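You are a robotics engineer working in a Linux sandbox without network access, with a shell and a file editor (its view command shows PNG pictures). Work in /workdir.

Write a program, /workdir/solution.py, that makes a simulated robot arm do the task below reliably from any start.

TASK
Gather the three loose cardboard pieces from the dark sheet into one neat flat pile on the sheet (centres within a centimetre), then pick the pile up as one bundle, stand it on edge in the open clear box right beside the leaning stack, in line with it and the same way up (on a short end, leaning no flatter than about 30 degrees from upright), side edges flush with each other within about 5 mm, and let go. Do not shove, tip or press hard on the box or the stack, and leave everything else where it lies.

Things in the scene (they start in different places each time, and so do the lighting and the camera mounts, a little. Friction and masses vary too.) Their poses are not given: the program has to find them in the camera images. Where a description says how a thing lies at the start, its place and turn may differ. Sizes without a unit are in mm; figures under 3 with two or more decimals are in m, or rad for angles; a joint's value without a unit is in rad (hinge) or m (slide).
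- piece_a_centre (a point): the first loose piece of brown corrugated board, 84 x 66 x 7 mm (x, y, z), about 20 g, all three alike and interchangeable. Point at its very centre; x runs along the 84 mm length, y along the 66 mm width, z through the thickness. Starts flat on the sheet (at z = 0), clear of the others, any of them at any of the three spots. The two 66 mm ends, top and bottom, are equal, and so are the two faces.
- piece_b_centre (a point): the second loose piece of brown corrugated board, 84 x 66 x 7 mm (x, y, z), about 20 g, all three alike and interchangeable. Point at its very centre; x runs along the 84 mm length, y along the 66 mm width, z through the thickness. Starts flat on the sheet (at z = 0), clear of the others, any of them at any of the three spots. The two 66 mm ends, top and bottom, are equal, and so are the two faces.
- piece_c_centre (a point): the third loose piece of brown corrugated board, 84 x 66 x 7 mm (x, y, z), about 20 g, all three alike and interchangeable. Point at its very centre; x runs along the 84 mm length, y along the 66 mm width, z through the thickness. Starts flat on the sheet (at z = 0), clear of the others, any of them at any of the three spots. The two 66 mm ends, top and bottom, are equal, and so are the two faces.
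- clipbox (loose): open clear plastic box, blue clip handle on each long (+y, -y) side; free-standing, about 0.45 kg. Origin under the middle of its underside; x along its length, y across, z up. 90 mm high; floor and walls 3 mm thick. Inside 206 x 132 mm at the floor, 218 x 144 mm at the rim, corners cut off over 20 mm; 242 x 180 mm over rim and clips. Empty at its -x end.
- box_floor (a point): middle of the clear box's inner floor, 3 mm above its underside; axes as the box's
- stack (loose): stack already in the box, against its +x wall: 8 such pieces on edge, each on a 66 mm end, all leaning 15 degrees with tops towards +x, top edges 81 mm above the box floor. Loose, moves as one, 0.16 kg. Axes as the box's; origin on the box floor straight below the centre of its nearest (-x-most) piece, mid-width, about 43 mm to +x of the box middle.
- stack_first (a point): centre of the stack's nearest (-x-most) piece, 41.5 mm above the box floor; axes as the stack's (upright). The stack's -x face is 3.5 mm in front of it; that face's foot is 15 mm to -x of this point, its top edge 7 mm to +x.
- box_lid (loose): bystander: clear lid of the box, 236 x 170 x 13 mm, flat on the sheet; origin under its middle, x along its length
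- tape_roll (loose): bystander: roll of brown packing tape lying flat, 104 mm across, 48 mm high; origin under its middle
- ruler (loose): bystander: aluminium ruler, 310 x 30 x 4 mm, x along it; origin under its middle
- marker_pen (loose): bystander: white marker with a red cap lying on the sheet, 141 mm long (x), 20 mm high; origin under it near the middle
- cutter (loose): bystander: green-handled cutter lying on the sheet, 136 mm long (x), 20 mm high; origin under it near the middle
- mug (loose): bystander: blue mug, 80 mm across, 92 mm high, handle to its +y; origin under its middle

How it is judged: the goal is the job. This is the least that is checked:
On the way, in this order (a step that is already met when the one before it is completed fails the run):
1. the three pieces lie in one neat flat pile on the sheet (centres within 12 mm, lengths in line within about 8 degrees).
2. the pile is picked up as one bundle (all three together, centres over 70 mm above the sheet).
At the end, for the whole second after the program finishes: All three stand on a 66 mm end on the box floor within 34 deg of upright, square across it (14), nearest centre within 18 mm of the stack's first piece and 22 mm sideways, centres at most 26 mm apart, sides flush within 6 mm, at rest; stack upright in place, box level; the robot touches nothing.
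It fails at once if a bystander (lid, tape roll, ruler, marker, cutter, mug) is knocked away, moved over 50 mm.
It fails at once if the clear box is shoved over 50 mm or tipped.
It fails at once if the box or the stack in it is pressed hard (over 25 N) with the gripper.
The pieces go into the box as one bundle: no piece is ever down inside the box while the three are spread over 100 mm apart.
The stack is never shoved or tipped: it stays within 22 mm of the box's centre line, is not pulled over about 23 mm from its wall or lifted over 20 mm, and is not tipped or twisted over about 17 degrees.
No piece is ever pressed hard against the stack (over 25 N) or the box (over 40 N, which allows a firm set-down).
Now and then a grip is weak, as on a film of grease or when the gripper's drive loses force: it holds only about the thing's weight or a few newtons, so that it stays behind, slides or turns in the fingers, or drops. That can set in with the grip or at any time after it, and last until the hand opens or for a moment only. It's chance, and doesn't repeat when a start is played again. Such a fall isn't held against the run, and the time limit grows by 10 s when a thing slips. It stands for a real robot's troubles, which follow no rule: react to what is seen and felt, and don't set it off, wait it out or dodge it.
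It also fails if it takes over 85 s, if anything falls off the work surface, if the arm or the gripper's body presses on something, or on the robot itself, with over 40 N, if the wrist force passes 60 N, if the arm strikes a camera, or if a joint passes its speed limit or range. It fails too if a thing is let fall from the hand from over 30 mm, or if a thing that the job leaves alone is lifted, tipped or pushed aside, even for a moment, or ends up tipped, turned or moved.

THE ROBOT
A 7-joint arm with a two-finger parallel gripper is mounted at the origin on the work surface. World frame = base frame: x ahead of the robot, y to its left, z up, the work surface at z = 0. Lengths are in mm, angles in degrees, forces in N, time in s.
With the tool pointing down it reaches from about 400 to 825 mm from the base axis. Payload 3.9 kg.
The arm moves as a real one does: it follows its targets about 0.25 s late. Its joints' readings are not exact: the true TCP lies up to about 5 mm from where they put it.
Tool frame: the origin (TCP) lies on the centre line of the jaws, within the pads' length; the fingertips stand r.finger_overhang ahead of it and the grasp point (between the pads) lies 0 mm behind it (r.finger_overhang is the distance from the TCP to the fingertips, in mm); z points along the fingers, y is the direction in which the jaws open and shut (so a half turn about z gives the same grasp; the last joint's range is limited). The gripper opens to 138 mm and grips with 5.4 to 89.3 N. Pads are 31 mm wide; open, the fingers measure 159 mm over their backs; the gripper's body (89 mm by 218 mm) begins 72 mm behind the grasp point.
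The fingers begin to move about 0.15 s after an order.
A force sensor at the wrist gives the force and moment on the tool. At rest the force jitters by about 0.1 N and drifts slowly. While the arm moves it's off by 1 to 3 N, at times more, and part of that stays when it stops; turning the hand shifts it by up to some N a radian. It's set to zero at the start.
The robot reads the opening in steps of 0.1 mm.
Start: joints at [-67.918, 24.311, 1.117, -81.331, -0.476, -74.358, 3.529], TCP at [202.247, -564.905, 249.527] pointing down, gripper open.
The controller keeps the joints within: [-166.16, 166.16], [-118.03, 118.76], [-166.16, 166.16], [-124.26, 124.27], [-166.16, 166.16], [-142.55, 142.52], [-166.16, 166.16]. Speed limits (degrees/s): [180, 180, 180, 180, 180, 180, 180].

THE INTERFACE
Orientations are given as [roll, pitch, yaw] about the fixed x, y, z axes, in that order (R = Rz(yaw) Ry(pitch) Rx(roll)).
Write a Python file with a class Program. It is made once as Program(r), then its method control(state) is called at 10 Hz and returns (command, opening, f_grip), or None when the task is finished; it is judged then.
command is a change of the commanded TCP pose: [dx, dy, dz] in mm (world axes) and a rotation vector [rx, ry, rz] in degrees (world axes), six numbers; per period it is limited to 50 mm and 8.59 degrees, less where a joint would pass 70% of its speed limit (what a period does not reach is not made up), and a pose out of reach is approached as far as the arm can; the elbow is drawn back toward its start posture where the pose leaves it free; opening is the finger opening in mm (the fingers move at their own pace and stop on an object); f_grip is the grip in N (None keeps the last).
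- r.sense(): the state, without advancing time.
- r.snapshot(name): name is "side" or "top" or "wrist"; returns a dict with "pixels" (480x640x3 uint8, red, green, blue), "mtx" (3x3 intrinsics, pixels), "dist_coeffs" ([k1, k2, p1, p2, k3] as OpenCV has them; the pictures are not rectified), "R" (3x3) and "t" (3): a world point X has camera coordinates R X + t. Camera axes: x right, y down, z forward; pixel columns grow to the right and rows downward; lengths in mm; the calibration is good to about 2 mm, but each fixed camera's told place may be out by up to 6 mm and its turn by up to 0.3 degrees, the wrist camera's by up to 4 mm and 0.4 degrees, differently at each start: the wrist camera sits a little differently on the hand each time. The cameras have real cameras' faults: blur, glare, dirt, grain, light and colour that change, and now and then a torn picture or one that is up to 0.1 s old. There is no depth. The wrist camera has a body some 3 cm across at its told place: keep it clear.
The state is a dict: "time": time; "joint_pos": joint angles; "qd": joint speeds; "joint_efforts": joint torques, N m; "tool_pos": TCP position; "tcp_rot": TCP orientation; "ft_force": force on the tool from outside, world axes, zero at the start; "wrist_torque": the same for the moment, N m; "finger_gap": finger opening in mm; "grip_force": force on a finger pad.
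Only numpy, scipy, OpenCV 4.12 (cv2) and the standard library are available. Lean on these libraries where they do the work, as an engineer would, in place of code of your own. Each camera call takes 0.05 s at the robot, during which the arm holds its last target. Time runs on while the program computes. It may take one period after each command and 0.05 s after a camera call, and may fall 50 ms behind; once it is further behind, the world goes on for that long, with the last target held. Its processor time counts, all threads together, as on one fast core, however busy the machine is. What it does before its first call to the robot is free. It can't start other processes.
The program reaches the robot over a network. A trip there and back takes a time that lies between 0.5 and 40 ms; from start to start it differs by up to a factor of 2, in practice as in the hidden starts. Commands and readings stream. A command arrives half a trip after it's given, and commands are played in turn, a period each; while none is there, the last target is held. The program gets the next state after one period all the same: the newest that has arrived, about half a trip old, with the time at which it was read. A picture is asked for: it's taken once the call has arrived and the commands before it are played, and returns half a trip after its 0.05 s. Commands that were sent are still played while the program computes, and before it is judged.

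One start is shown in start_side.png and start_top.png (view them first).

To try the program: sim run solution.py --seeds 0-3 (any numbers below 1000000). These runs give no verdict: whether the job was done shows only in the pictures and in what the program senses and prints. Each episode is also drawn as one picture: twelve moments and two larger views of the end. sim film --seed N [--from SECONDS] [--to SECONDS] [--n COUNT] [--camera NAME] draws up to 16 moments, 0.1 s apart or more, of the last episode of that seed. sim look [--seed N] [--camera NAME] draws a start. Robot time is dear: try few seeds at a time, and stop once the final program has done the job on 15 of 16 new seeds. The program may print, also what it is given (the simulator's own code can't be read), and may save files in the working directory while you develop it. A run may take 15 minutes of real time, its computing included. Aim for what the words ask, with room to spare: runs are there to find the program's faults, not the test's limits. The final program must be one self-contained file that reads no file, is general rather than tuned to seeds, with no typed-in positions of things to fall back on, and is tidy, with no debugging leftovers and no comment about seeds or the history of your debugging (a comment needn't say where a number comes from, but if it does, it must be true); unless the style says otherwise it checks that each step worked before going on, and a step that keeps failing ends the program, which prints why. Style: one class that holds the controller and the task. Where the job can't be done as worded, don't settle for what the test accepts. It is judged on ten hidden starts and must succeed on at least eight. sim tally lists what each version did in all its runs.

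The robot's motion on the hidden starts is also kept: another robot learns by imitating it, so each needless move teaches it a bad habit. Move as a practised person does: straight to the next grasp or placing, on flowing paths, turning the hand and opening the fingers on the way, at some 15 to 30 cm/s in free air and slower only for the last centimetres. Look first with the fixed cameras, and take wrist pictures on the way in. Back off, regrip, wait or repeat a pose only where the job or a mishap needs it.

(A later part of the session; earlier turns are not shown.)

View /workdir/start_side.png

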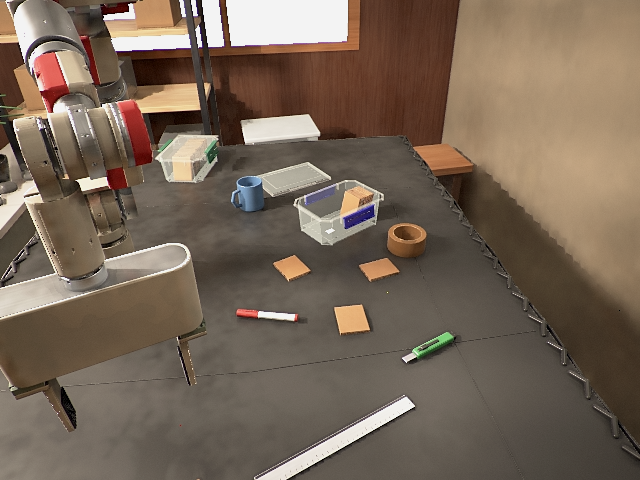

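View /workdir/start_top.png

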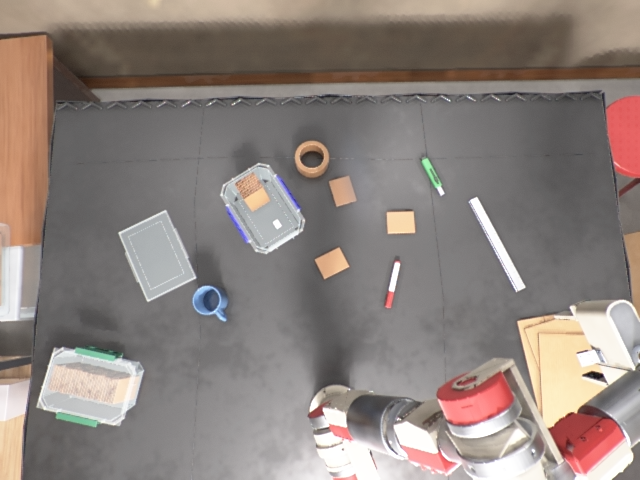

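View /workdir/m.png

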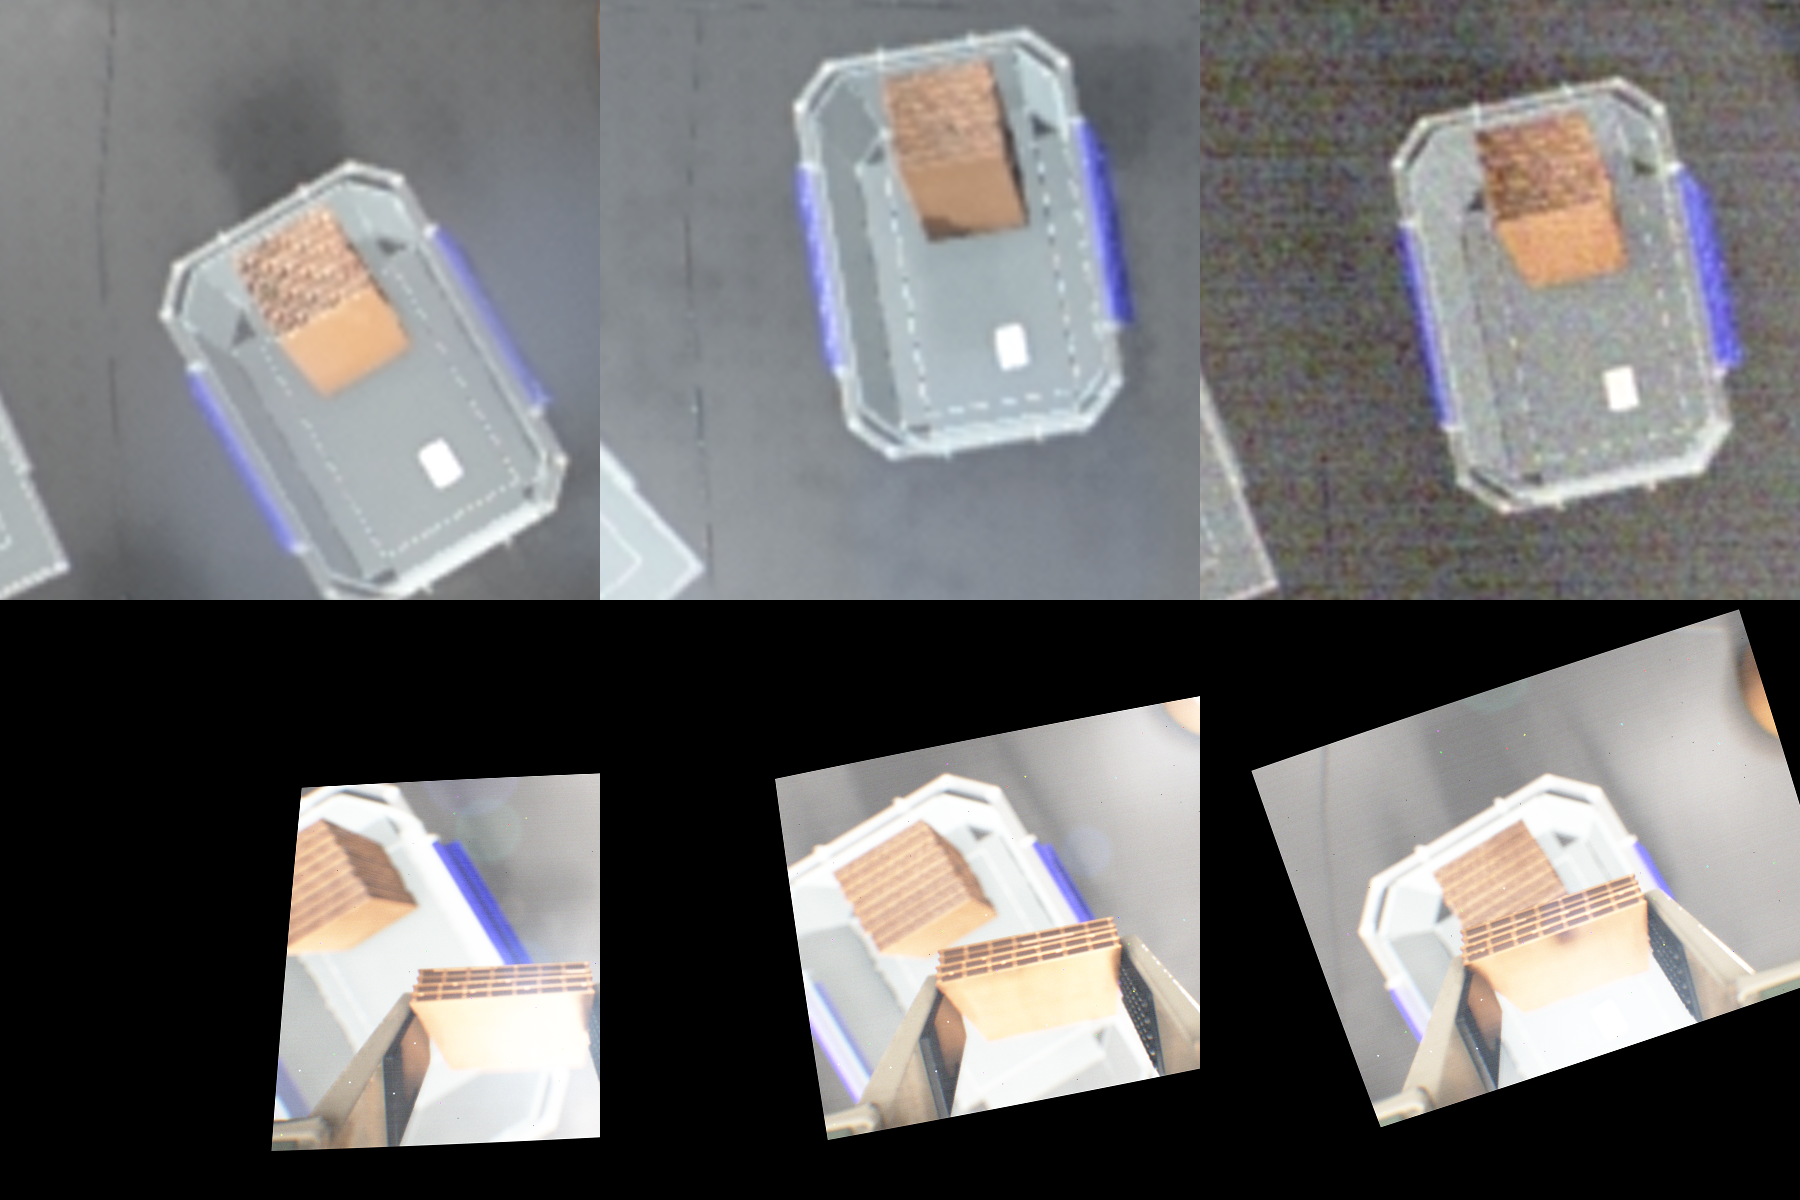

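```bash
cd /workdir; cat > solution.py <<'E'
"""Pile up three cardboard pieces and stand them, as one bundle, beside the stack in the box.

The pieces are piled with the hand upright.  The pile is then gripped by its long edges with the
hand tilted back over one end, so that tilting the hand forward stands it on the other end while
the gripper's body stays above the rim of the box.

A hand pose is (x, y, z, yaw, tilt); a positive tilt leans the hand towards its camera.
A spot is (x, y, yaw, count): a piece or a pile lying on the sheet.  Units: mm, degrees, N, s.
"""
import functools
import itertools

import cv2
import numpy as np
from scipy import ndimage
from scipy.spatial.transform import Rotation

# The things
LENGTH, WIDTH, THICK = 84.0, 66.0, 7.0
LEAN = 15.0
FLOOR, RIM = 3.0, 90.0
STACK_AHEAD = 43.0                      # stack origin ahead of the box's middle
STACK_FOOT = -14.7                      # where the plane of the stack's face meets the floor
STACK = np.array([(x, y, z) for x, z in ((-14.3, 1.8), (7.5, 83), (65, 81.2), (43.2, 0))
                  for y in (-WIDTH / 2, WIDTH / 2)])
BOX_RIM = np.array([(i * x, j * y, RIM) for x, y in ((119, 59), (96, 82))
                    for i in (-1, 1) for j in (-1, 1)], float)
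CLIPS = np.array([[(x, y, RIM - 8) for x in range(-55, 56, 10)] for y in (-88, 88)], float)
LOW_THINGS = 20.0                       # height of the marker and the cutter

# The robot
PERIOD = 0.1
START_TARGET = np.array([202.247, -564.905, 249.527, -69.80, 0.0])
PAD_HALF, FINGER = 15.5, 10.5
SHOULDER, HAND_LENGTH = 234.0, 332.0    # height of the shoulder; wrist centre to TCP
WRIST_REACH = (440.0, 870.0)            # usable distance from shoulder to wrist centre

# The way of working
SPEED, TURN_SPEED, CREEP = 290.0, 72.0, 12.0
GRIP = 25.0
CONTACT = 2.5
PLAY = 10.0                             # room between an open finger and the piece
HOVER = 60.0                            # height of the fingertips while carrying
BUNDLE_TILT, BUNDLE_SHIFT = 48.0, 15.0  # the grip on the pile: tilt, distance from its middle
FOOT_GAP = 2.5                          # between bundle and stack when it is set down
MAX_MISHAPS = 4

# The map of the sheet made from the top camera
MAP_ORIGIN, MAP_SIZE, MAP_STEP = np.array([200.0, -560.0]), (370, 580), 2.0


class Program:
    def __init__(self, r):
        self.r = r
        self.state = None
        self.goal = START_TARGET.copy()     # where the glides under way will end
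        self.sent = START_TARGET.copy()
        self.glides = []                    # [change of pose, periods gone, periods in all]
        self.opening = 138.0
        self.load = None                    # corners of what is held, in the tool frame
        self.load_width = None
        self.table = None                   # height at which the arm's readings put the sheet
        self.bias = np.zeros(2)             # wrist camera's positions less the top camera's
        self.task = self.run()

    # ---------------------------------------------------------------- controller

    def control(self, state):
        self.state = state
        try:
            next(self.task)
        except StopIteration:
            return None
        except RuntimeError as why:
            print(f"Giving up: {why}")
            return None
        for glide in self.glides:
            glide[1] += 1
        self.glides = [g for g in self.glides if g[1] < g[2]]
        pose = self.goal - sum(d * (1 - self.ease(i / n)) for d, i, n in self.glides)
        turn = Rotation.from_matrix(self.hand(pose)[:3, :3] @ self.hand(self.sent)[:3, :3].T)
        command = np.r_[pose[:3] - self.sent[:3], turn.as_rotvec(degrees=True)]
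        self.sent = pose
        return command, self.opening, GRIP

    @staticmethod
    def ease(share):
        return (1 - np.cos(np.pi * np.clip(share, 0, 1))) / 2

    @staticmethod
    def periods(change, least=4):
        """Periods that a glide takes within the speed limits."""
        time = max(np.linalg.norm(change[:3]) / SPEED, np.hypot(*change[3:]) / TURN_SPEED)
        return max(least, int(np.ceil(np.pi / 2 * time / PERIOD)))

    def glide(self, change, periods=None, delay=0):
        """Add a smooth change of pose to those under way; returns the periods until it ends."""
        change = np.asarray(change, float)
        periods = periods or self.periods(change)
        self.glides.append([change, -delay, periods])
        self.goal = self.goal + change
        return delay + periods

    def glide_to_height(self, z, periods=None, delay=0):
        return self.glide([0, 0, z - self.goal[2], 0, 0], periods, delay)

    def wait(self, periods):
        """Let time pass; raises LookupError if the load has left the fingers."""
        for _ in range(periods):
            yield
            if self.load is not None and abs(self.state["finger_gap"] - self.load_width) > 6:
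                self.load = None
                raise LookupError("the load has left the fingers")

    def finish_glides(self, but=0):
        yield from self.wait(max((n - i for _, i, n in self.glides), default=0) - but)

    def start_travel(self, pose):
        """Set off for a pose in free air, rising first as far as the things around demand."""
        for extra, delay in itertools.product((0, 40, 90), (2, 4, 6, 9)):
            rise = np.array([0, 0, max(0, pose[2] + extra - self.goal[2]), 0, 0])
            across = pose - self.goal - rise
            sink = np.array([0, 0, across[2] if extra else 0, 0, 0])
            across -= sink
            span = self.periods(across, least=7)
            legs = [(rise, self.periods(rise), 0), (across, span, delay if rise[2] > 10 else 0)]
            legs.append((sink, self.periods(sink), legs[1][2] + span - 4))
            path = [self.goal + sum(d * self.ease((i - wait) / n) for d, n, wait in legs)
                    for i in range(0, legs[1][2] + span + 1)]
            room = [self.clearance(p, self.opening, self.obstacles, self.load) for p in path]
            if min(room) >= min(15, room[0] - 2, room[-1] - 2):
                break
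        return max(self.glide(*leg) for leg in legs if leg[0].any())

    def touch_down(self, lowest):
        """Creep down until something is felt; returns the height of contact, or None."""
        yield from self.finish_glides(but=1)
        forces = []
        while self.state["tool_pos"][2] > lowest and self.goal[2] > lowest - 6:
            forces.append(self.state["ft_force"][2])
            pressed = self.load is None and self.state["grip_force"] > 1
            if pressed or forces[-1] - np.median(forces[-8:]) > CONTACT:
                height = self.state["tool_pos"][2]
                self.glide_to_height(height + 1, 1)
                return height
            self.glide([0, 0, -CREEP * PERIOD, 0, 0], 1)
            yield from self.wait(1)
        return None

    def close_on(self, width):
        self.opening = width - 16
        gaps = [np.inf] * 2
        for i in range(15):
            yield
            gaps.append(self.state["finger_gap"])
            if i >= 4 and gaps[-2] - gaps[-1] < 0.3:
                break
        if abs(gaps[-1] - width) > 4:
            raise LookupError(f"the fingers closed to {gaps[-1]:.0f} mm, not {width:.0f} mm")
        self.load_width = gaps[-1]

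    def let_go(self, play=PLAY):
        self.load, self.opening = None, self.load_width + 2 * play
        for _ in range(12):
            yield
            if self.state["finger_gap"] > self.load_width + play:
                return
        raise RuntimeError("the fingers do not open")

    # ---------------------------------------------------------------- geometry

    @staticmethod
    def frame(x=0.0, y=0.0, z=0.0, yaw=0.0, pitch=0.0, roll=0.0):
        m = np.eye(4)
        m[:3, :3] = Rotation.from_euler("xyz", [roll, pitch, yaw], degrees=True).as_matrix()
        m[:3, 3] = x, y, z
        return m

    def hand(self, pose):
        return self.frame(*pose, roll=180)

    def sensed_hand(self):
        return self.frame(*self.state["tool_pos"], *self.state["tcp_rot"][::-1])

    @staticmethod
    def apply(frame, points):
        return np.asarray(points) @ frame[:3, :3].T + frame[:3, 3]

    @staticmethod
    def slab(count, length=LENGTH, width=WIDTH):
        """Corners of a pile about the middle of its underside."""
        return np.array(list(itertools.product(
            (-length / 2, length / 2), (-width / 2, width / 2), (0, count * THICK))))

    @staticmethod
    def wrap(angle, about=0.0, turn=360.0):
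        return (angle - about + turn / 2) % turn - turn / 2 + about

    def tip_drop(self, tilt):
        """How far the lowest corner of a finger lies below the TCP."""
        tilt = np.radians(tilt)
        return self.r.finger_overhang * np.cos(tilt) + PAD_HALF * abs(np.sin(tilt))

    def grasp_pose(self, spot, turn, tilt=0.0, shift=0.0):
        """The pose with the fingertips on the sheet astride a spot, turned against its length."""
        yaw = self.wrap(spot[2] + turn, np.degrees(np.arctan2(spot[1], spot[0])))
        x, y, _ = self.apply(self.frame(*spot[:2], 0, yaw), [shift, 0, 0])
        return np.array([x, y, (self.table or 0) + self.tip_drop(tilt), yaw, tilt])

    def clearance(self, pose, opening, points, load=None):
        """Least distance from the points to the fingers, body, wrist, camera and load."""
        jaw = opening / 2 + FINGER
        parts = [((-PAD_HALF, -jaw, -72), (PAD_HALF, jaw, self.r.finger_overhang)),
                 ((-45, -109, -170), (45, 109, -72)),
                 ((-55, -55, -400), (55, 55, -170)),
                 (self.camera_mount[:3, 3] - 20, self.camera_mount[:3, 3] + 20)]
        if load is not None:
            parts.append((load.min(0), load.max(0)))
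        low, high = np.array(parts, float).transpose(1, 0, 2)[:, :, None]
        near = points[np.abs(points[:, :2] - pose[:2]).max(1) < 330]
        local = self.apply(np.linalg.inv(self.hand(pose)), near)
        outside = np.maximum(np.maximum(low - local, local - high), 0)
        return np.sqrt(np.einsum("ijk,ijk->ij", outside, outside).min(initial=1e6))

    def strain(self, pose):
        """How far a pose lies beyond the comfortable range of the arm."""
        wrist = self.apply(self.hand(pose), [0, 0, -HAND_LENGTH]) - [0, 0, SHOULDER]
        reach = np.linalg.norm(wrist)
        twist = abs(pose[3] - np.degrees(np.arctan2(pose[1], pose[0])))
        return (max(0, WRIST_REACH[0] - reach, reach - WRIST_REACH[1])
                + max(0, twist - (100 if pose[4] > 30 else 150)))

    @staticmethod
    def fence(outline, height):
        """Points along a closed outline, at several heights up to the given one."""
        corners = cv2.convexHull(np.float32(outline[:, :2]))[:, 0]
        ring = np.vstack([np.linspace(a, b, 2 + int(np.linalg.norm(b - a) / 10))[1:]
                          for a, b in zip(corners, np.roll(corners, -1, 0))])
        return np.vstack([np.c_[ring, np.full(len(ring), z)] for z in np.arange(height, 0, -30)])

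    # ---------------------------------------------------------------- vision

    @staticmethod
    def project(picture, points):
        pixels, _ = cv2.projectPoints(
            np.asarray(points, float).reshape(-1, 3) @ picture["R"].T + picture["t"],
            np.zeros(3), np.zeros(3), picture["mtx"], np.asarray(picture["dist_coeffs"], float))
        return pixels.reshape(np.shape(points)[:-1] + (2,))

    @staticmethod
    def sample(image, pixels):
        return cv2.remap(image, np.float32(pixels), None, cv2.INTER_LINEAR,
                         borderMode=cv2.BORDER_REPLICATE)

    def take(self, camera, frames=1):
        """A picture with its maps of brightness, brownness and blueness added."""
        shots = [self.r.snapshot(camera) for _ in range(frames)]
        picture = dict(shots[-1])
        pixels = picture["pixels"]
        if frames == 3:
            a, b = shots[0]["pixels"], shots[1]["pixels"]
            pixels = np.maximum(np.minimum(a, b), np.minimum(np.maximum(a, b), pixels))
        red, green, blue = cv2.split(
            cv2.GaussianBlur(np.float32(pixels), (0, 0), 1.5 if camera == "wrist" else 0.7))
        picture["bright"] = np.maximum(np.maximum(red, green), blue) / 255
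        picture["brown"] = (red - blue) / (red + blue + 60)
        picture["blue"] = (blue - green) / (green + blue + 60)
        picture["board"] = picture["brown"] + 0.15 * picture["bright"]
        if camera == "wrist":
            picture["hand"] = self.camera_frame(picture) @ np.linalg.inv(self.camera_mount)
        return picture

    @staticmethod
    def camera_frame(picture):
        return np.linalg.inv(np.vstack([np.c_[picture["R"], picture["t"]], [0, 0, 0, 1]]))

    def sheet_map(self, picture, layer, z):
        """A layer of a picture resampled onto the level plane at height z."""
        plane = np.array([[MAP_STEP, 0, MAP_ORIGIN[0]], [0, MAP_STEP, MAP_ORIGIN[1]], [0, 0, z]])
        to_camera = picture["R"] @ plane + np.outer(picture["t"], [0, 0, 1])
        maps = cv2.initUndistortRectifyMap(
            picture["mtx"], np.asarray(picture["dist_coeffs"], float), np.linalg.inv(to_camera),
            np.eye(3), MAP_SIZE, cv2.CV_32FC1)
        return cv2.remap(picture[layer], *maps, cv2.INTER_LINEAR, borderMode=cv2.BORDER_REPLICATE)

    def hidden_by_hand(self, picture, load=None):
        """Mask of the wrist picture's pixels covered by the fingers and by a load."""
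        inner = self.state["finger_gap"] / 2
        solids = [list(itertools.product((-PAD_HALF, PAD_HALF),
                                         (side * inner, side * (inner + FINGER + 2)),
                                         (-72, self.r.finger_overhang))) for side in (-1, 1)]
        mask = np.zeros(picture["brown"].shape, np.uint8)
        for solid in solids + ([] if load is None else [load]):
            corners = np.int32(self.project(picture, self.apply(picture["hand"], solid)))
            cv2.fillConvexPoly(mask, cv2.convexHull(corners), 1)
        return cv2.dilate(mask, np.ones((15, 15), np.uint8))

    def fit(self, picture, layer, shape, spans, hidden=None):
        """Fit the outline of a convex solid to the falling edges of a layer.

        shape(*parameters) gives the solid's corners; the parameters are searched within +-spans.
        Returns them, and the share of the visible outline that lies on an edge."""
        spans = np.asarray(spans, float)
        steps = np.array(list(itertools.product(
            np.linspace(-1, 1, 9 if len(spans) < 4 else 7), repeat=len(spans))))
        best = np.zeros(len(spans))
        height, width = picture[layer].shape
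        for zoom in (1, 0.35, 0.12):
            solids = [shape(*x) for x in np.vstack([best, best + np.diag(spans) / 10])]
            corners = self.project(picture, np.array(solids))
            hull = cv2.convexHull(np.float32(corners[0]), returnPoints=False)[:, 0]
            pitch = cv2.arcLength(np.float32(corners[0, hull]), True) / 110
            points, normals = [], []
            for a, b in zip(hull, np.roll(hull, -1)):
                dx, dy = corners[0, b] - corners[0, a]
                n = int(np.hypot(dx, dy) / pitch)
                points.extend(np.linspace(corners[:, a], corners[:, b], n + 2)[1:-1])
                normals.extend([np.array([dy, -dx]) / max(np.hypot(dx, dy), 1e-6)] * n)
            points, normals = np.array(points), np.array(normals)
            shifts = 10 * zoom * np.einsum("pdk,pk->pd", points[:, 1:] - points[:, :1], normals)
            unit = np.clip(pitch / 4, 0.4, 1.5)
            blur = max(2.0, np.abs(shifts).max() / unit / 7)
            reach = int(np.abs(shifts).sum(1).max() / unit + 3 * blur)
            rays = points[:, :1] + normals[:, None] * unit * np.arange(-reach, reach + 1)[:, None]
            seen = ((rays > 3) & (rays < [width - 4, height - 4])).all(2)
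            if hidden is not None:
                seen &= self.sample(hidden, rays) == 0
            fall = -2.5 * blur * seen * ndimage.gaussian_filter1d(
                self.sample(picture[layer], rays), blur, axis=1, order=1, mode="nearest")
            at = np.rint(steps @ shifts.T / unit).astype(int) + reach
            rows = np.arange(len(rays))
            trials = best + steps * spans * zoom
            score = (fall / np.sqrt(np.abs(fall) + 0.02))[rows, at].mean(1)
            k = np.argmax(score - 0.002 * ((trials / spans) ** 2).sum(1))
            best = trials[k]
        visible = seen[rows, at[k]]
        return best, (fall[rows, at[k]] > 0.015).sum() / max(visible.sum(), 20)

    def fit_spot(self, picture, spot, spans, hidden=None):
        def shape(dx, dy, dyaw):
            place = self.frame(*spot[:2], self.table or 0, spot[2]) @ self.frame(dx, dy, 0, dyaw)
            return self.apply(place, self.slab(spot[3]))

        (dx, dy, dyaw), quality = self.fit(picture, "board", shape, spans, hidden)
        x, y, _ = self.apply(self.frame(*spot[:2], 0, spot[2]), [dx, dy, 0])
        return np.array([x, y, spot[2] + dyaw, spot[3]]), quality

    def fit_stack(self, picture, stack, spans, hidden=None):
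        change, quality = self.fit(
            picture, "brown",
            lambda dx, dy, dyaw: self.apply(stack @ self.frame(dx, dy, 0, dyaw), STACK),
            spans, hidden)
        return stack @ self.frame(*change[:2], 0, change[2]), quality

    def brown_blobs(self, picture):
        """Brown patches of about the size of a piece or a heap of them, cut at several levels,
        as (x, y, yaw, length, width, share of that rectangle which is filled)."""
        board = cv2.GaussianBlur(self.sheet_map(picture, "board", THICK), (0, 0), 1.2)
        smooth = cv2.GaussianBlur(board, (0, 0), 3)
        board -= cv2.morphologyEx(smooth, cv2.MORPH_OPEN, np.ones((85, 85), np.uint8))
        blobs = []
        for level in (0.035, 0.05, 0.07, 0.095, 0.125, 0.16, 0.2):
            mask = cv2.morphologyEx(np.uint8(board > level), cv2.MORPH_OPEN,
                                    cv2.getStructuringElement(cv2.MORPH_ELLIPSE, (11, 11)))
            for outline in cv2.findContours(mask, cv2.RETR_EXTERNAL, cv2.CHAIN_APPROX_SIMPLE)[0]:
                area = cv2.contourArea(outline) * MAP_STEP ** 2
                if 0.7 < area / (LENGTH * WIDTH) < 3.3:
                    centre, sides, yaw = cv2.minAreaRect(outline)
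                    a, b = MAP_STEP * np.array(sides)
                    blobs.append((*(MAP_ORIGIN + MAP_STEP * np.array(centre)),
                                  yaw + 90 * (b > a), max(a, b), min(a, b), area / (a * b)))
        return blobs

    def find_stack(self, picture, blobs):
        """The stack is the brown patch that has a blue clip on either side of it."""
        eye = self.camera_frame(picture)[:3, 3]
        yaws = np.arange(-180, 180, 5)
        clips = np.array([self.apply(self.frame(yaw=yaw), CLIPS - [STACK_AHEAD + 25, 0, 0])
                          for yaw in yaws]).reshape(len(yaws), -1, 3)
        blue = cv2.dilate(picture["blue"], np.ones((5, 5), np.uint8))
        blue -= cv2.blur(blue, (41, 41))
        best = (0.0, None)
        for blob in {(round(b[0] / 20), round(b[1] / 20)): b for b in blobs}.values():
            middle = eye[:2] + (blob[:2] - eye[:2]) * (eye[2] - RIM / 2) / (eye[2] - THICK)
            found = self.sample(blue, self.project(picture, clips + [*middle, 0]))
            score = np.sqrt(found.clip(0)).reshape(len(yaws), 2, -1).mean(2).prod(1)
            if score.max() > best[0]:
                best = score.max(), self.frame(*middle, 0, yaws[score.argmax()])
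        if best[1] is None:
            return None
        box = best[1] @ self.frame(-STACK_AHEAD - 25)
        for spans in ((16, 16, 12), (5, 5, 4)):
            change, _ = self.fit(
                picture, "bright",
                lambda dx, dy, dyaw: self.apply(box @ self.frame(dx, dy, 0, dyaw), BOX_RIM), spans)
            box = box @ self.frame(*change[:2], 0, change[2])
        stack, quality = self.fit_stack(picture, box @ self.frame(STACK_AHEAD, 0, FLOOR), (8, 8, 1))
        return stack if quality > 0.6 else None

    def find_ring(self, picture, layer, radius, height):
        """Fence around the best match for a round rim."""
        size = int(radius / MAP_STEP) + 6
        rho = MAP_STEP * np.hypot(*np.mgrid[-size:size + 1, -size:size + 1])
        match = cv2.matchTemplate(self.sheet_map(picture, layer, height),
                                  np.float32(abs(rho - radius + 6) < 6), cv2.TM_CCOEFF)
        centre = MAP_ORIGIN + MAP_STEP * (np.array(cv2.minMaxLoc(match)[3]) + size)
        angles = np.linspace(0, 2 * np.pi, 16)
        return self.fence(centre + radius * np.c_[np.cos(angles), np.sin(angles)], height)

    def find_low_things(self, picture, taken):
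        """Points on the outlines of slim bright things, apart from those within given outlines."""
        bright = cv2.GaussianBlur(self.sheet_map(picture, "bright", LOW_THINGS / 2), (0, 0), 1.5)
        slim = cv2.morphologyEx(bright, cv2.MORPH_TOPHAT, np.ones((21, 21), np.uint8))
        mask = np.uint8(slim > np.median(slim) + 0.1)
        for outline in taken:
            hull = cv2.convexHull(np.int32(np.rint((outline[:, :2] - MAP_ORIGIN) / MAP_STEP)))
            cv2.fillConvexPoly(mask, hull, 0)
            cv2.polylines(mask, [hull], True, 0, 7)
        mask = cv2.morphologyEx(mask, cv2.MORPH_OPEN, np.ones((4, 4), np.uint8))
        outlines = cv2.findContours(mask, cv2.RETR_EXTERNAL, cv2.CHAIN_APPROX_NONE)[0]
        cells = [o[::4, 0] for o in outlines if cv2.contourArea(o) > 50] + [np.zeros((0, 2))]
        points = MAP_ORIGIN + MAP_STEP * np.vstack(cells)
        return np.c_[points, np.full(len(points), LOW_THINGS)]

    def find_pieces(self, picture, blobs):
        """Spots of the blobs outside the box that have the outline of a piece."""
        def misfit(blob):
            return abs(blob[3] - LENGTH) + abs(blob[4] - WIDTH) + 50 * (1 - blob[5])

        spots = []
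        for blob in sorted(blobs, key=misfit):
            if (misfit(blob) < 24 and not self.in_box(blob)
                    and all(np.hypot(*(s[:2] - blob[:2])) > 45 for s in spots)):
                spot, quality = self.fit_spot(picture, (*blob[:3], 1), (5, 5, 8))
                if quality > 0.8:
                    spots.append(spot)
        return spots

    def in_box(self, point):
        x, y, _ = self.apply(np.linalg.inv(self.stack), [*point[:2], 0])
        return abs(x + STACK_AHEAD) < 140 and abs(y) < 90

    def outline(self, spot):
        return self.apply(self.frame(*spot[:2], 0, spot[2]), self.slab(spot[3]))

    def survey(self):
        """Find the stack, the pieces and the things to keep clear of; returns the spots."""
        self.camera_mount = (np.linalg.inv(self.sensed_hand())
                             @ self.camera_frame(self.r.snapshot("wrist")))
        for camera in ("top", "top", "side"):
            picture = self.take(camera, frames=3)
            blobs = self.brown_blobs(picture)
            if camera == "top":
                top, self.stack = picture, self.find_stack(picture, blobs)
            spots = [] if self.stack is None else self.find_pieces(picture, blobs)
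            if len(spots) >= 3:
                break
        else:
            raise RuntimeError("cannot find the box" if self.stack is None
                               else f"can see only {len(spots)} loose pieces")
        box = self.apply(self.stack @ self.frame(-STACK_AHEAD, 0, 0), BOX_RIM * [1.02, 1.1, 1])
        tall = [self.fence(box, RIM), self.find_ring(top, "brown", 52, 48),
                self.find_ring(top, "blue", 40, 92)]
        low = self.find_low_things(top, tall + [self.outline(s) for s in spots])
        self.obstacles = np.vstack(tall + [low])
        return spots[:3]

    # ---------------------------------------------------------------- planning

    def plan(self, spots):
        """The first step of the quickest clear way to gather the spots and grip the pile:
        (source, its turn, target, its turn, tilt), or (pile, turn) when one spot is left."""
        @functools.cache
        def stance(i, turn, tilt):
            final = tilt == BUNDLE_TILT
            pose = self.grasp_pose(spots[i], turn, tilt, BUNDLE_SHIFT * final)
            others = [self.fence(self.outline(s), s[3] * THICK)
                      for j, s in enumerate(spots) if j != i and not final]
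            room = self.clearance(pose, (LENGTH if turn % 180 else WIDTH) + 2 * PLAY,
                                  np.vstack([self.obstacles] + others))
            return pose, (max(0, 18 - room) ** 2 + 15 * self.strain(pose)
                          + 5 * bool(turn % 180) + 20 * (0 < tilt < BUNDLE_TILT))

        def step(a, b):
            change = b - a
            stays = np.hypot(*change[:2]) < 20 and abs(change[3]) < 10
            return 0 if stays else 12 + self.periods(change)

        @functools.cache
        def cheapest(left, last):
            here = stance(*last)[0] if last else self.goal
            options = []
            if len(left) == 1:
                for turn in (0, 180):
                    pose, cost = stance(left[0], turn, BUNDLE_TILT)
                    cost += step(here, pose) + step(pose, self.standing_pose(self.usual_grip()))
                    options.append((cost, (left[0], turn)))
            for (i, j), turn, flip, tilt in itertools.product(
                    itertools.permutations(left, 2), (0, 90, 180, 270), (0, 180), (0, 20)):
                target = (j, (turn + flip) % 360, tilt)
                (a, cost_a), (b, cost_b) = stance(i, turn, tilt), stance(*target)
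                rest = cheapest(tuple(k for k in left if k != i), target)[0]
                options.append((step(here, a) + cost_a + step(a, b) + cost_b + rest,
                                (i, turn, *target)))
            return min(options)

        return cheapest(tuple(range(len(spots))), None)[1]

    def usual_grip(self):
        """The bundle's frame in the tool frame when all goes well."""
        return np.linalg.inv(self.hand(
            [BUNDLE_SHIFT, 0, self.tip_drop(BUNDLE_TILT) + 1, 0, BUNDLE_TILT]))

    def standing_pose(self, grip):
        """The pose that stands a bundle, held by the given grip, beside the stack."""
        hand = (self.stack @ self.frame(STACK_FOOT - FOOT_GAP, pitch=LEAN - 90)
                @ self.frame(LENGTH / 2) @ np.linalg.inv(grip))
        _, tilt, yaw = Rotation.from_matrix(hand[:3, :3]).as_euler("xyz", degrees=True)
        return np.r_[hand[:3, 3] + [0, 0, self.table or 0], yaw, tilt]

    # ---------------------------------------------------------------- the task

    def steer(self, pose):
        """Bend the motion under way so that it ends over the given pose."""
        change = (pose - self.goal) * [1, 1, 0, 1, 1]
        change[3] = self.wrap(change[3])
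        self.glide(change, self.periods(change, least=3))

    def home_in(self, look, aim, height):
        """Sink to a height at the end of a travel, steering by wrist pictures on the way.

        look(picture) returns a sighting or None; aim(sighting) returns the pose to head for.
        Pictures are taken until two agree, since one may be torn or late."""
        yield from self.finish_glides(but=1)
        self.glide_to_height(height, max(9, self.periods(np.r_[0, 0, self.goal[2] - height, 0, 0])),
                             delay=1)
        yield from self.wait(2)
        sighting = None
        for _ in range(4):
            new = look(self.take("wrist"))
            if new is not None:
                agreed = sighting is not None and np.hypot(*(aim(new) - aim(sighting))[:2]) < 2.5
                sighting = new
                self.steer(aim(sighting))
                if agreed:
                    break
            yield from self.wait(1)
        return sighting

    def sight_spot(self, picture, spot, span):
        seen, quality = self.fit_spot(picture, spot, (span, span, 4),
                                      self.hidden_by_hand(picture, self.load))
        return seen if quality > 0.6 else None

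    def grasp(self, spots, i, turn, tilt, shift=0.0):
        """Grip all that lies at a spot; returns its frame in the tool frame."""
        width = LENGTH if turn % 180 else WIDTH
        self.opening = width + 2 * PLAY
        margin = 8 if self.table is None else 4

        def aim(spot):
            return self.grasp_pose(spot, turn, tilt, shift)

        pose = aim(spots[i])
        change = pose + [0, 0, margin, 0, 0] - self.goal
        if np.hypot(*change[:2]) > 25 or abs(change[3]) > 10 or change[2] < -25:
            self.start_travel(pose + [0, 0, HOVER + 10, 0, 0])
            seen = yield from self.home_in(lambda p: self.sight_spot(p, spots[i], 14), aim,
                                           pose[2] + margin)
            if seen is None:
                raise LookupError("the piece is not where it was seen")
            self.shift_map(spots, i, seen)
        elif abs(change[4]) > 5:
            self.glide(change + [0, 0, 3, 0, 0], self.periods(change) + 3)
        else:
            self.glide(change)
        height = yield from self.touch_down(pose[2] - 10)
        if height is None:
            raise RuntimeError("the fingers do not find the sheet")
        table = height - self.tip_drop(tilt)
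        if self.table is not None and table > self.table + 5.5:
            raise LookupError("a finger has landed on something")
        self.table = table
        yield from self.close_on(width)
        x, y, _ = self.apply(np.linalg.inv(self.frame(*self.state["tool_pos"], self.goal[3])),
                             [*spots[i][:2], 0])
        grip = (np.linalg.inv(self.hand([0, 0, self.state["tool_pos"][2], 0, tilt]))
                @ self.frame(x, 0, table, -turn % 180))
        self.load = self.apply(grip, self.slab(spots[i][3]))
        return grip

    def shift_map(self, spots, i, seen):
        """Take a wrist sighting of one spot as the correction for all the top camera's places."""
        shift = seen[:2] - spots[i][:2]
        self.bias = self.bias + shift
        self.stack = self.frame(*shift) @ self.stack
        self.obstacles = self.obstacles + [*shift, 0]
        for spot in spots:
            spot[:2] += shift
        spots[i] = seen

    def check_flat_load(self, grip, count):
        """Measure where the load sits in the fingers; returns the corrected grip."""
        for _ in range(2):
            picture = self.take("wrist")
            change, quality = self.fit(
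                picture, "board",
                lambda dx, dy, dz: self.apply(
                    picture["hand"] @ grip @ self.frame(dx, dy, dz), self.slab(count)),
                (7, 7, 5), self.hidden_by_hand(picture))
            if quality > 0.6:
                grip = grip @ self.frame(*change[:2])
                self.load = self.apply(grip, self.slab(count))
                return grip
            yield from self.wait(1)
        return grip

    def move_spot(self, spots, i, turn, j, target_turn, tilt):
        """Lay what lies at one spot on another."""
        grip = yield from self.grasp(spots, i, turn, tilt)

        def aim(spot):
            pose = self.grasp_pose(spot, target_turn, tilt)
            pose[:2] += spot[:2] - (self.hand(pose) @ grip)[:2, 3]
            return pose

        pose = aim(spots[j])
        periods = self.start_travel(pose + [0, 0, HOVER, 0, 0])
        yield from self.wait(min(7, periods // 2))
        grip = yield from self.check_flat_load(grip, spots[i][3])
        self.steer(aim(spots[j]))
        seen = yield from self.home_in(lambda p: self.sight_spot(p, spots[j], 7), aim,
                                       pose[2] + spots[j][3] * THICK + 6)
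        if seen is not None:
            self.shift_map(spots, j, seen)
        height = yield from self.touch_down(pose[2] - 5)
        if height is None:
            raise LookupError("the load found nothing to rest on")
        yield from self.wait(1)
        yield from self.let_go()
        spots[j][3] = min(3, spots[i][3] + spots[j][3])
        del spots[i]

    def stand_bundle(self, spots, turn):
        grip = yield from self.grasp(spots, 0, turn, BUNDLE_TILT, BUNDLE_SHIFT)
        pose = self.standing_pose(grip)
        back = np.r_[self.stack[:2, 0], 0, 0, 0]
        periods = self.start_travel(pose - 45 * back + [0, 0, RIM + 15, 0, 0])
        yield from self.wait(9)
        self.take("wrist")
        yield from self.wait(6)
        self.take("wrist")
        yield from self.finish_glides(but=1)
        yield from self.wait(1)
        prior = self.stack
        self.take("top")
        for _ in range(3):
            picture = self.take("wrist")
            stack, quality = self.fit_stack(picture, prior, (12, 12, 3),
                                            self.hidden_by_hand(picture, self.load))
            print("stack", quality, (np.linalg.inv(prior) @ stack)[:3, 3])
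            self.stack = stack
            yield from self.wait(1)
        pose = self.standing_pose(grip)
        self.glide(pose + [0, 0, 10, 0, 0] - self.goal, 12)
        yield from self.wait(7)
        self.take("wrist")
        height = yield from self.touch_down(pose[2] - 9)
        print("floor", height, pose[2])
        yield from self.wait(1)
        self.take("wrist")
        yield from self.let_go(play=8)
        yield from self.wait(self.glide(-25 * back + [0, 0, 80, 0, 0], 8) + 3)
        self.take("wrist")

    def run(self):
        spots = self.survey()
        while len(spots) > 1:
            yield from self.move_spot(spots, *self.plan(spots))
            self.take("wrist")
        yield from self.stand_bundle(spots, self.plan(spots)[1])
E
cat > dev/t_survey.py <<'E'
from dev.u import *
import solution as S,time,sys
class R:
    finger_overhang=11.
    def __init__(s,d): s.d=d;s.k=0
    def snapshot(s,n):
        s.k+=1
        return s.d['top2'] if n=='top' and s.k%2 else s.d[n]
ims=[]
for f in sorted(glob.glob('data/s*.pkl')):
    d=pickle.load(open(f,'rb'));p=S.Program(R(d));p.state=d['st']
    t=time.process_time()
    im=rect(d['top'],7,250,900,-480,560,2.5).copy();px=lambda P:np.int32(np.c_[(560-P[:,1])/2.5,(900-P[:,0])/2.5])
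    t=time.process_time()
    try: sp=p.survey()
    except RuntimeError as e: print(f,e);ims.append(im);continue
    t1=time.process_time();pl=p.plan(sp);t2=time.process_time()
    q=p.standing_pose(p.usual_grip())
    print(f[5:-4],p.r.k,'%.2f %.2f'%(t1-t,t2-t1),pl,[int(np.hypot(*s[:2])) for s in sp],q,p.strain(q),np.linalg.norm(p.apply(p.hand(q),[0,0,-332])-[0,0,234]).round())
    for u,o in zip(px(p.obstacles),p.obstacles): cv2.circle(im,tuple(u),1,(0,0,255) if o[2]==20 else (0,255,255),-1)
    for i,s in enumerate(sp):
        cv2.polylines(im,[cv2.convexHull(px(p.outline(s)))],True,(0,255,0),1);cv2.putText(im,str(i),tuple(px(s[None])[0]),0,.5,(0,0,0))
    cv2.polylines(im,[cv2.convexHull(px(p.apply(p.stack,S.STACK)))],True,(255,0,0),1)
    ims.append(im)
sheet(ims,5,'m.png')
E
python3 -c "
from dev.u import *
Q=np.array([-67.918, 24.311, 1.117, -81.331, -0.476, -74.358, 3.529])*[1,1,1,-1,1,-1,1]
R=Ro.identity()
for i in range(7):R=R*Ro.from_euler('zy'[i%2],Q[i],degrees=True)
print((R*Ro.from_euler('z',180,degrees=True)).as_euler('xyz',degrees=True))"; OMP_NUM_THREADS=1 OPENBLAS_NUM_THREADS=1 python3 -m dev.t_survey
```

View /workdir/m.png

```text
[-180.    -0.   -70.3]
s0 4 0.07 0.04 (0, 180, 2, 180, 0) [486, 486, 630] [551.09 345.75  63.2   13.98 -27.  ] 0 525.0
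s1 4 0.06 0.04 (0, 180, 1, 180, 0) [525, 636, 463] [526.88 250.62  63.2   31.19 -27.  ] 0 451.0
s2 4 0.07 0.04 (0, 180, 2, 180, 0) [526, 453, 632] [578.67 231.22  63.2   33.6  -27.  ] 0 493.0
s3 4 0.06 0.04 (2, 180, 0, 180, 0) [678, 456, 580] [616.55 246.72  63.2   10.08 -27.  ] 0 532.0
s4 4 0.07 0.04 (1, 180, 0, 180, 0) [697, 482, 540] [580.22 251.13  63.2   32.92 -27.  ] 0 500.0
s5 4 0.07 0.04 (0, 180, 1, 0, 0) [549, 539, 431] [556.22 378.67  63.2   16.39 -27.  ] 0 546.0
s6 4 0.06 0.04 (1, 180, 0, 0, 0) [649, 454, 535] [583.35 246.44  63.2   11.67 -27.  ] 0 502.0
s7 4 0.06 0.04 (2, 180, 1, 180, 0) [454, 649, 508] [550.35 235.81  63.2   34.88 -27.  ] 0 469.0
s_1001906451 4 0.06 0.04 (1, 180, 2, 180, 0) [472, 532, 626] [582.18 247.49  63.2    9.61 -27.  ] 0 503.0
s_1146373654 4 0.07 0.04 (1, 180, 2, 180, 0) [472, 535, 665] [536.35 254.4   63.2   18.75 -27.  ] 0 462.0
s_123416257 4 0.06 0.04 (0, 180, 1, 180, 0) [537, 481, 660] [579.13 190.87  63.2   17.29 -27.  ] 0 476.0
s_1310064895 4 0.06 0.04 (0, 0, 2, 180, 0) [519, 421, 640] [582.35 235.78  63.2   25.   -27.  ] 0 494.0
s_1317587459 4 0.07 0.04 (2, 270, 0, 270, 0) [655, 573, 430] [602.62 180.7   63.2   24.12 -27.  ] 0 496.0
s_1448658010 4 0.06 0.04 (1, 0, 2, 180, 0) [530, 439, 673] [584.93 238.94  63.2    6.64 -27.  ] 0 504.0
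s_1568068959 4 0.06 0.04 (2, 270, 0, 270, 0) [563, 516, 443] [500.28 186.85  63.2   24.91 -27.  ] 36.22520735038859 404.0
s_1841890934 4 0.06 0.04 (2, 180, 0, 180, 0) [674, 546, 446] [562.89 182.18  63.2   14.72 -27.  ] 0 459.0
s_1906488805 4 0.06 0.04 (1, 90, 0, 90, 0) [546, 486, 623] [552.17 191.    63.2   28.39 -27.  ] 0 454.0
s_1963704593 4 0.06 0.04 (1, 180, 0, 180, 0) [503, 589, 414] [465.06 165.72  63.2   24.88 -27.  ] 74.08472332734777 366.0
s_2259051901 4 0.06 0.04 (1, 90, 2, 270, 0) [450, 425, 615] [550.97 327.79  63.2   20.9  -27.  ] 0 509.0
s_22974849 4 0.06 0.04 (1, 180, 2, 180, 0) [432, 583, 670] [564.89 219.84  63.2   21.59 -27.  ] 0 472.0
s_2311579947 4 0.06 0.04 (0, 0, 1, 0, 0) [433, 440, 706] [561.27 299.91  63.2   12.17 -27.  ] 0 509.0
s_2788075375 4 0.06 0.04 (1, 180, 2, 180, 0) [434, 434, 557] [501.48 285.69  63.2   16.58 -27.  ] 0 449.0
s_3089427624 4 0.06 0.04 (2, 180, 0, 0, 0) [607, 477, 564] [550.67 302.03  63.2   29.04 -27.  ] 0 493.0
s_3332599537 4 0.06 0.04 (0, 180, 1, 0, 0) [637, 518, 661] [576.99 268.85  63.2   22.7  -27.  ] 0 502.0
s_3628602741 4 0.06 0.04 (2, 180, 0, 180, 0) [537, 433, 498] [614.2 285.7  63.2  25.8 -27. ] 0 541.0
s_3896144528 4 0.07 0.04 (1, 0, 2, 180, 0) [536, 555, 671] [604.82 256.31  63.2   11.47 -27.  ] 0 525.0
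s_391358668 4 0.06 0.04 (0, 0, 1, 180, 0) [481, 715, 544] [532.08 170.87  63.2   30.   -27.  ] 8.732758559551883 431.0
s_515872586 4 0.07 0.04 (0, 0, 1, 180, 0) [434, 652, 467] [556.17 173.24  63.2   29.   -27.  ] 0 454.0
s_555483169 4 0.06 0.04 (0, 180, 1, 180, 0) [544, 615, 462] [559.59 287.38  63.2   12.72 -27.  ] 0 500.0
s_629474642 4 0.06 0.04 (1, 180, 2, 180, 0) [493, 559, 675] [602.09 277.02  63.2   26.4  -27.  ] 0 527.0
s_791057442 4 0.06 0.04 (2, 0, 0, 180, 0) [645, 462, 505] [593.68 257.34  63.2   22.07 -27.  ] 0 512.0
s_91692050 4 0.06 0.04 (0, 270, 2, 90, 0) [499, 653, 464] [580.27 256.03  63.2   19.04 -27.  ] 0 500.0
```

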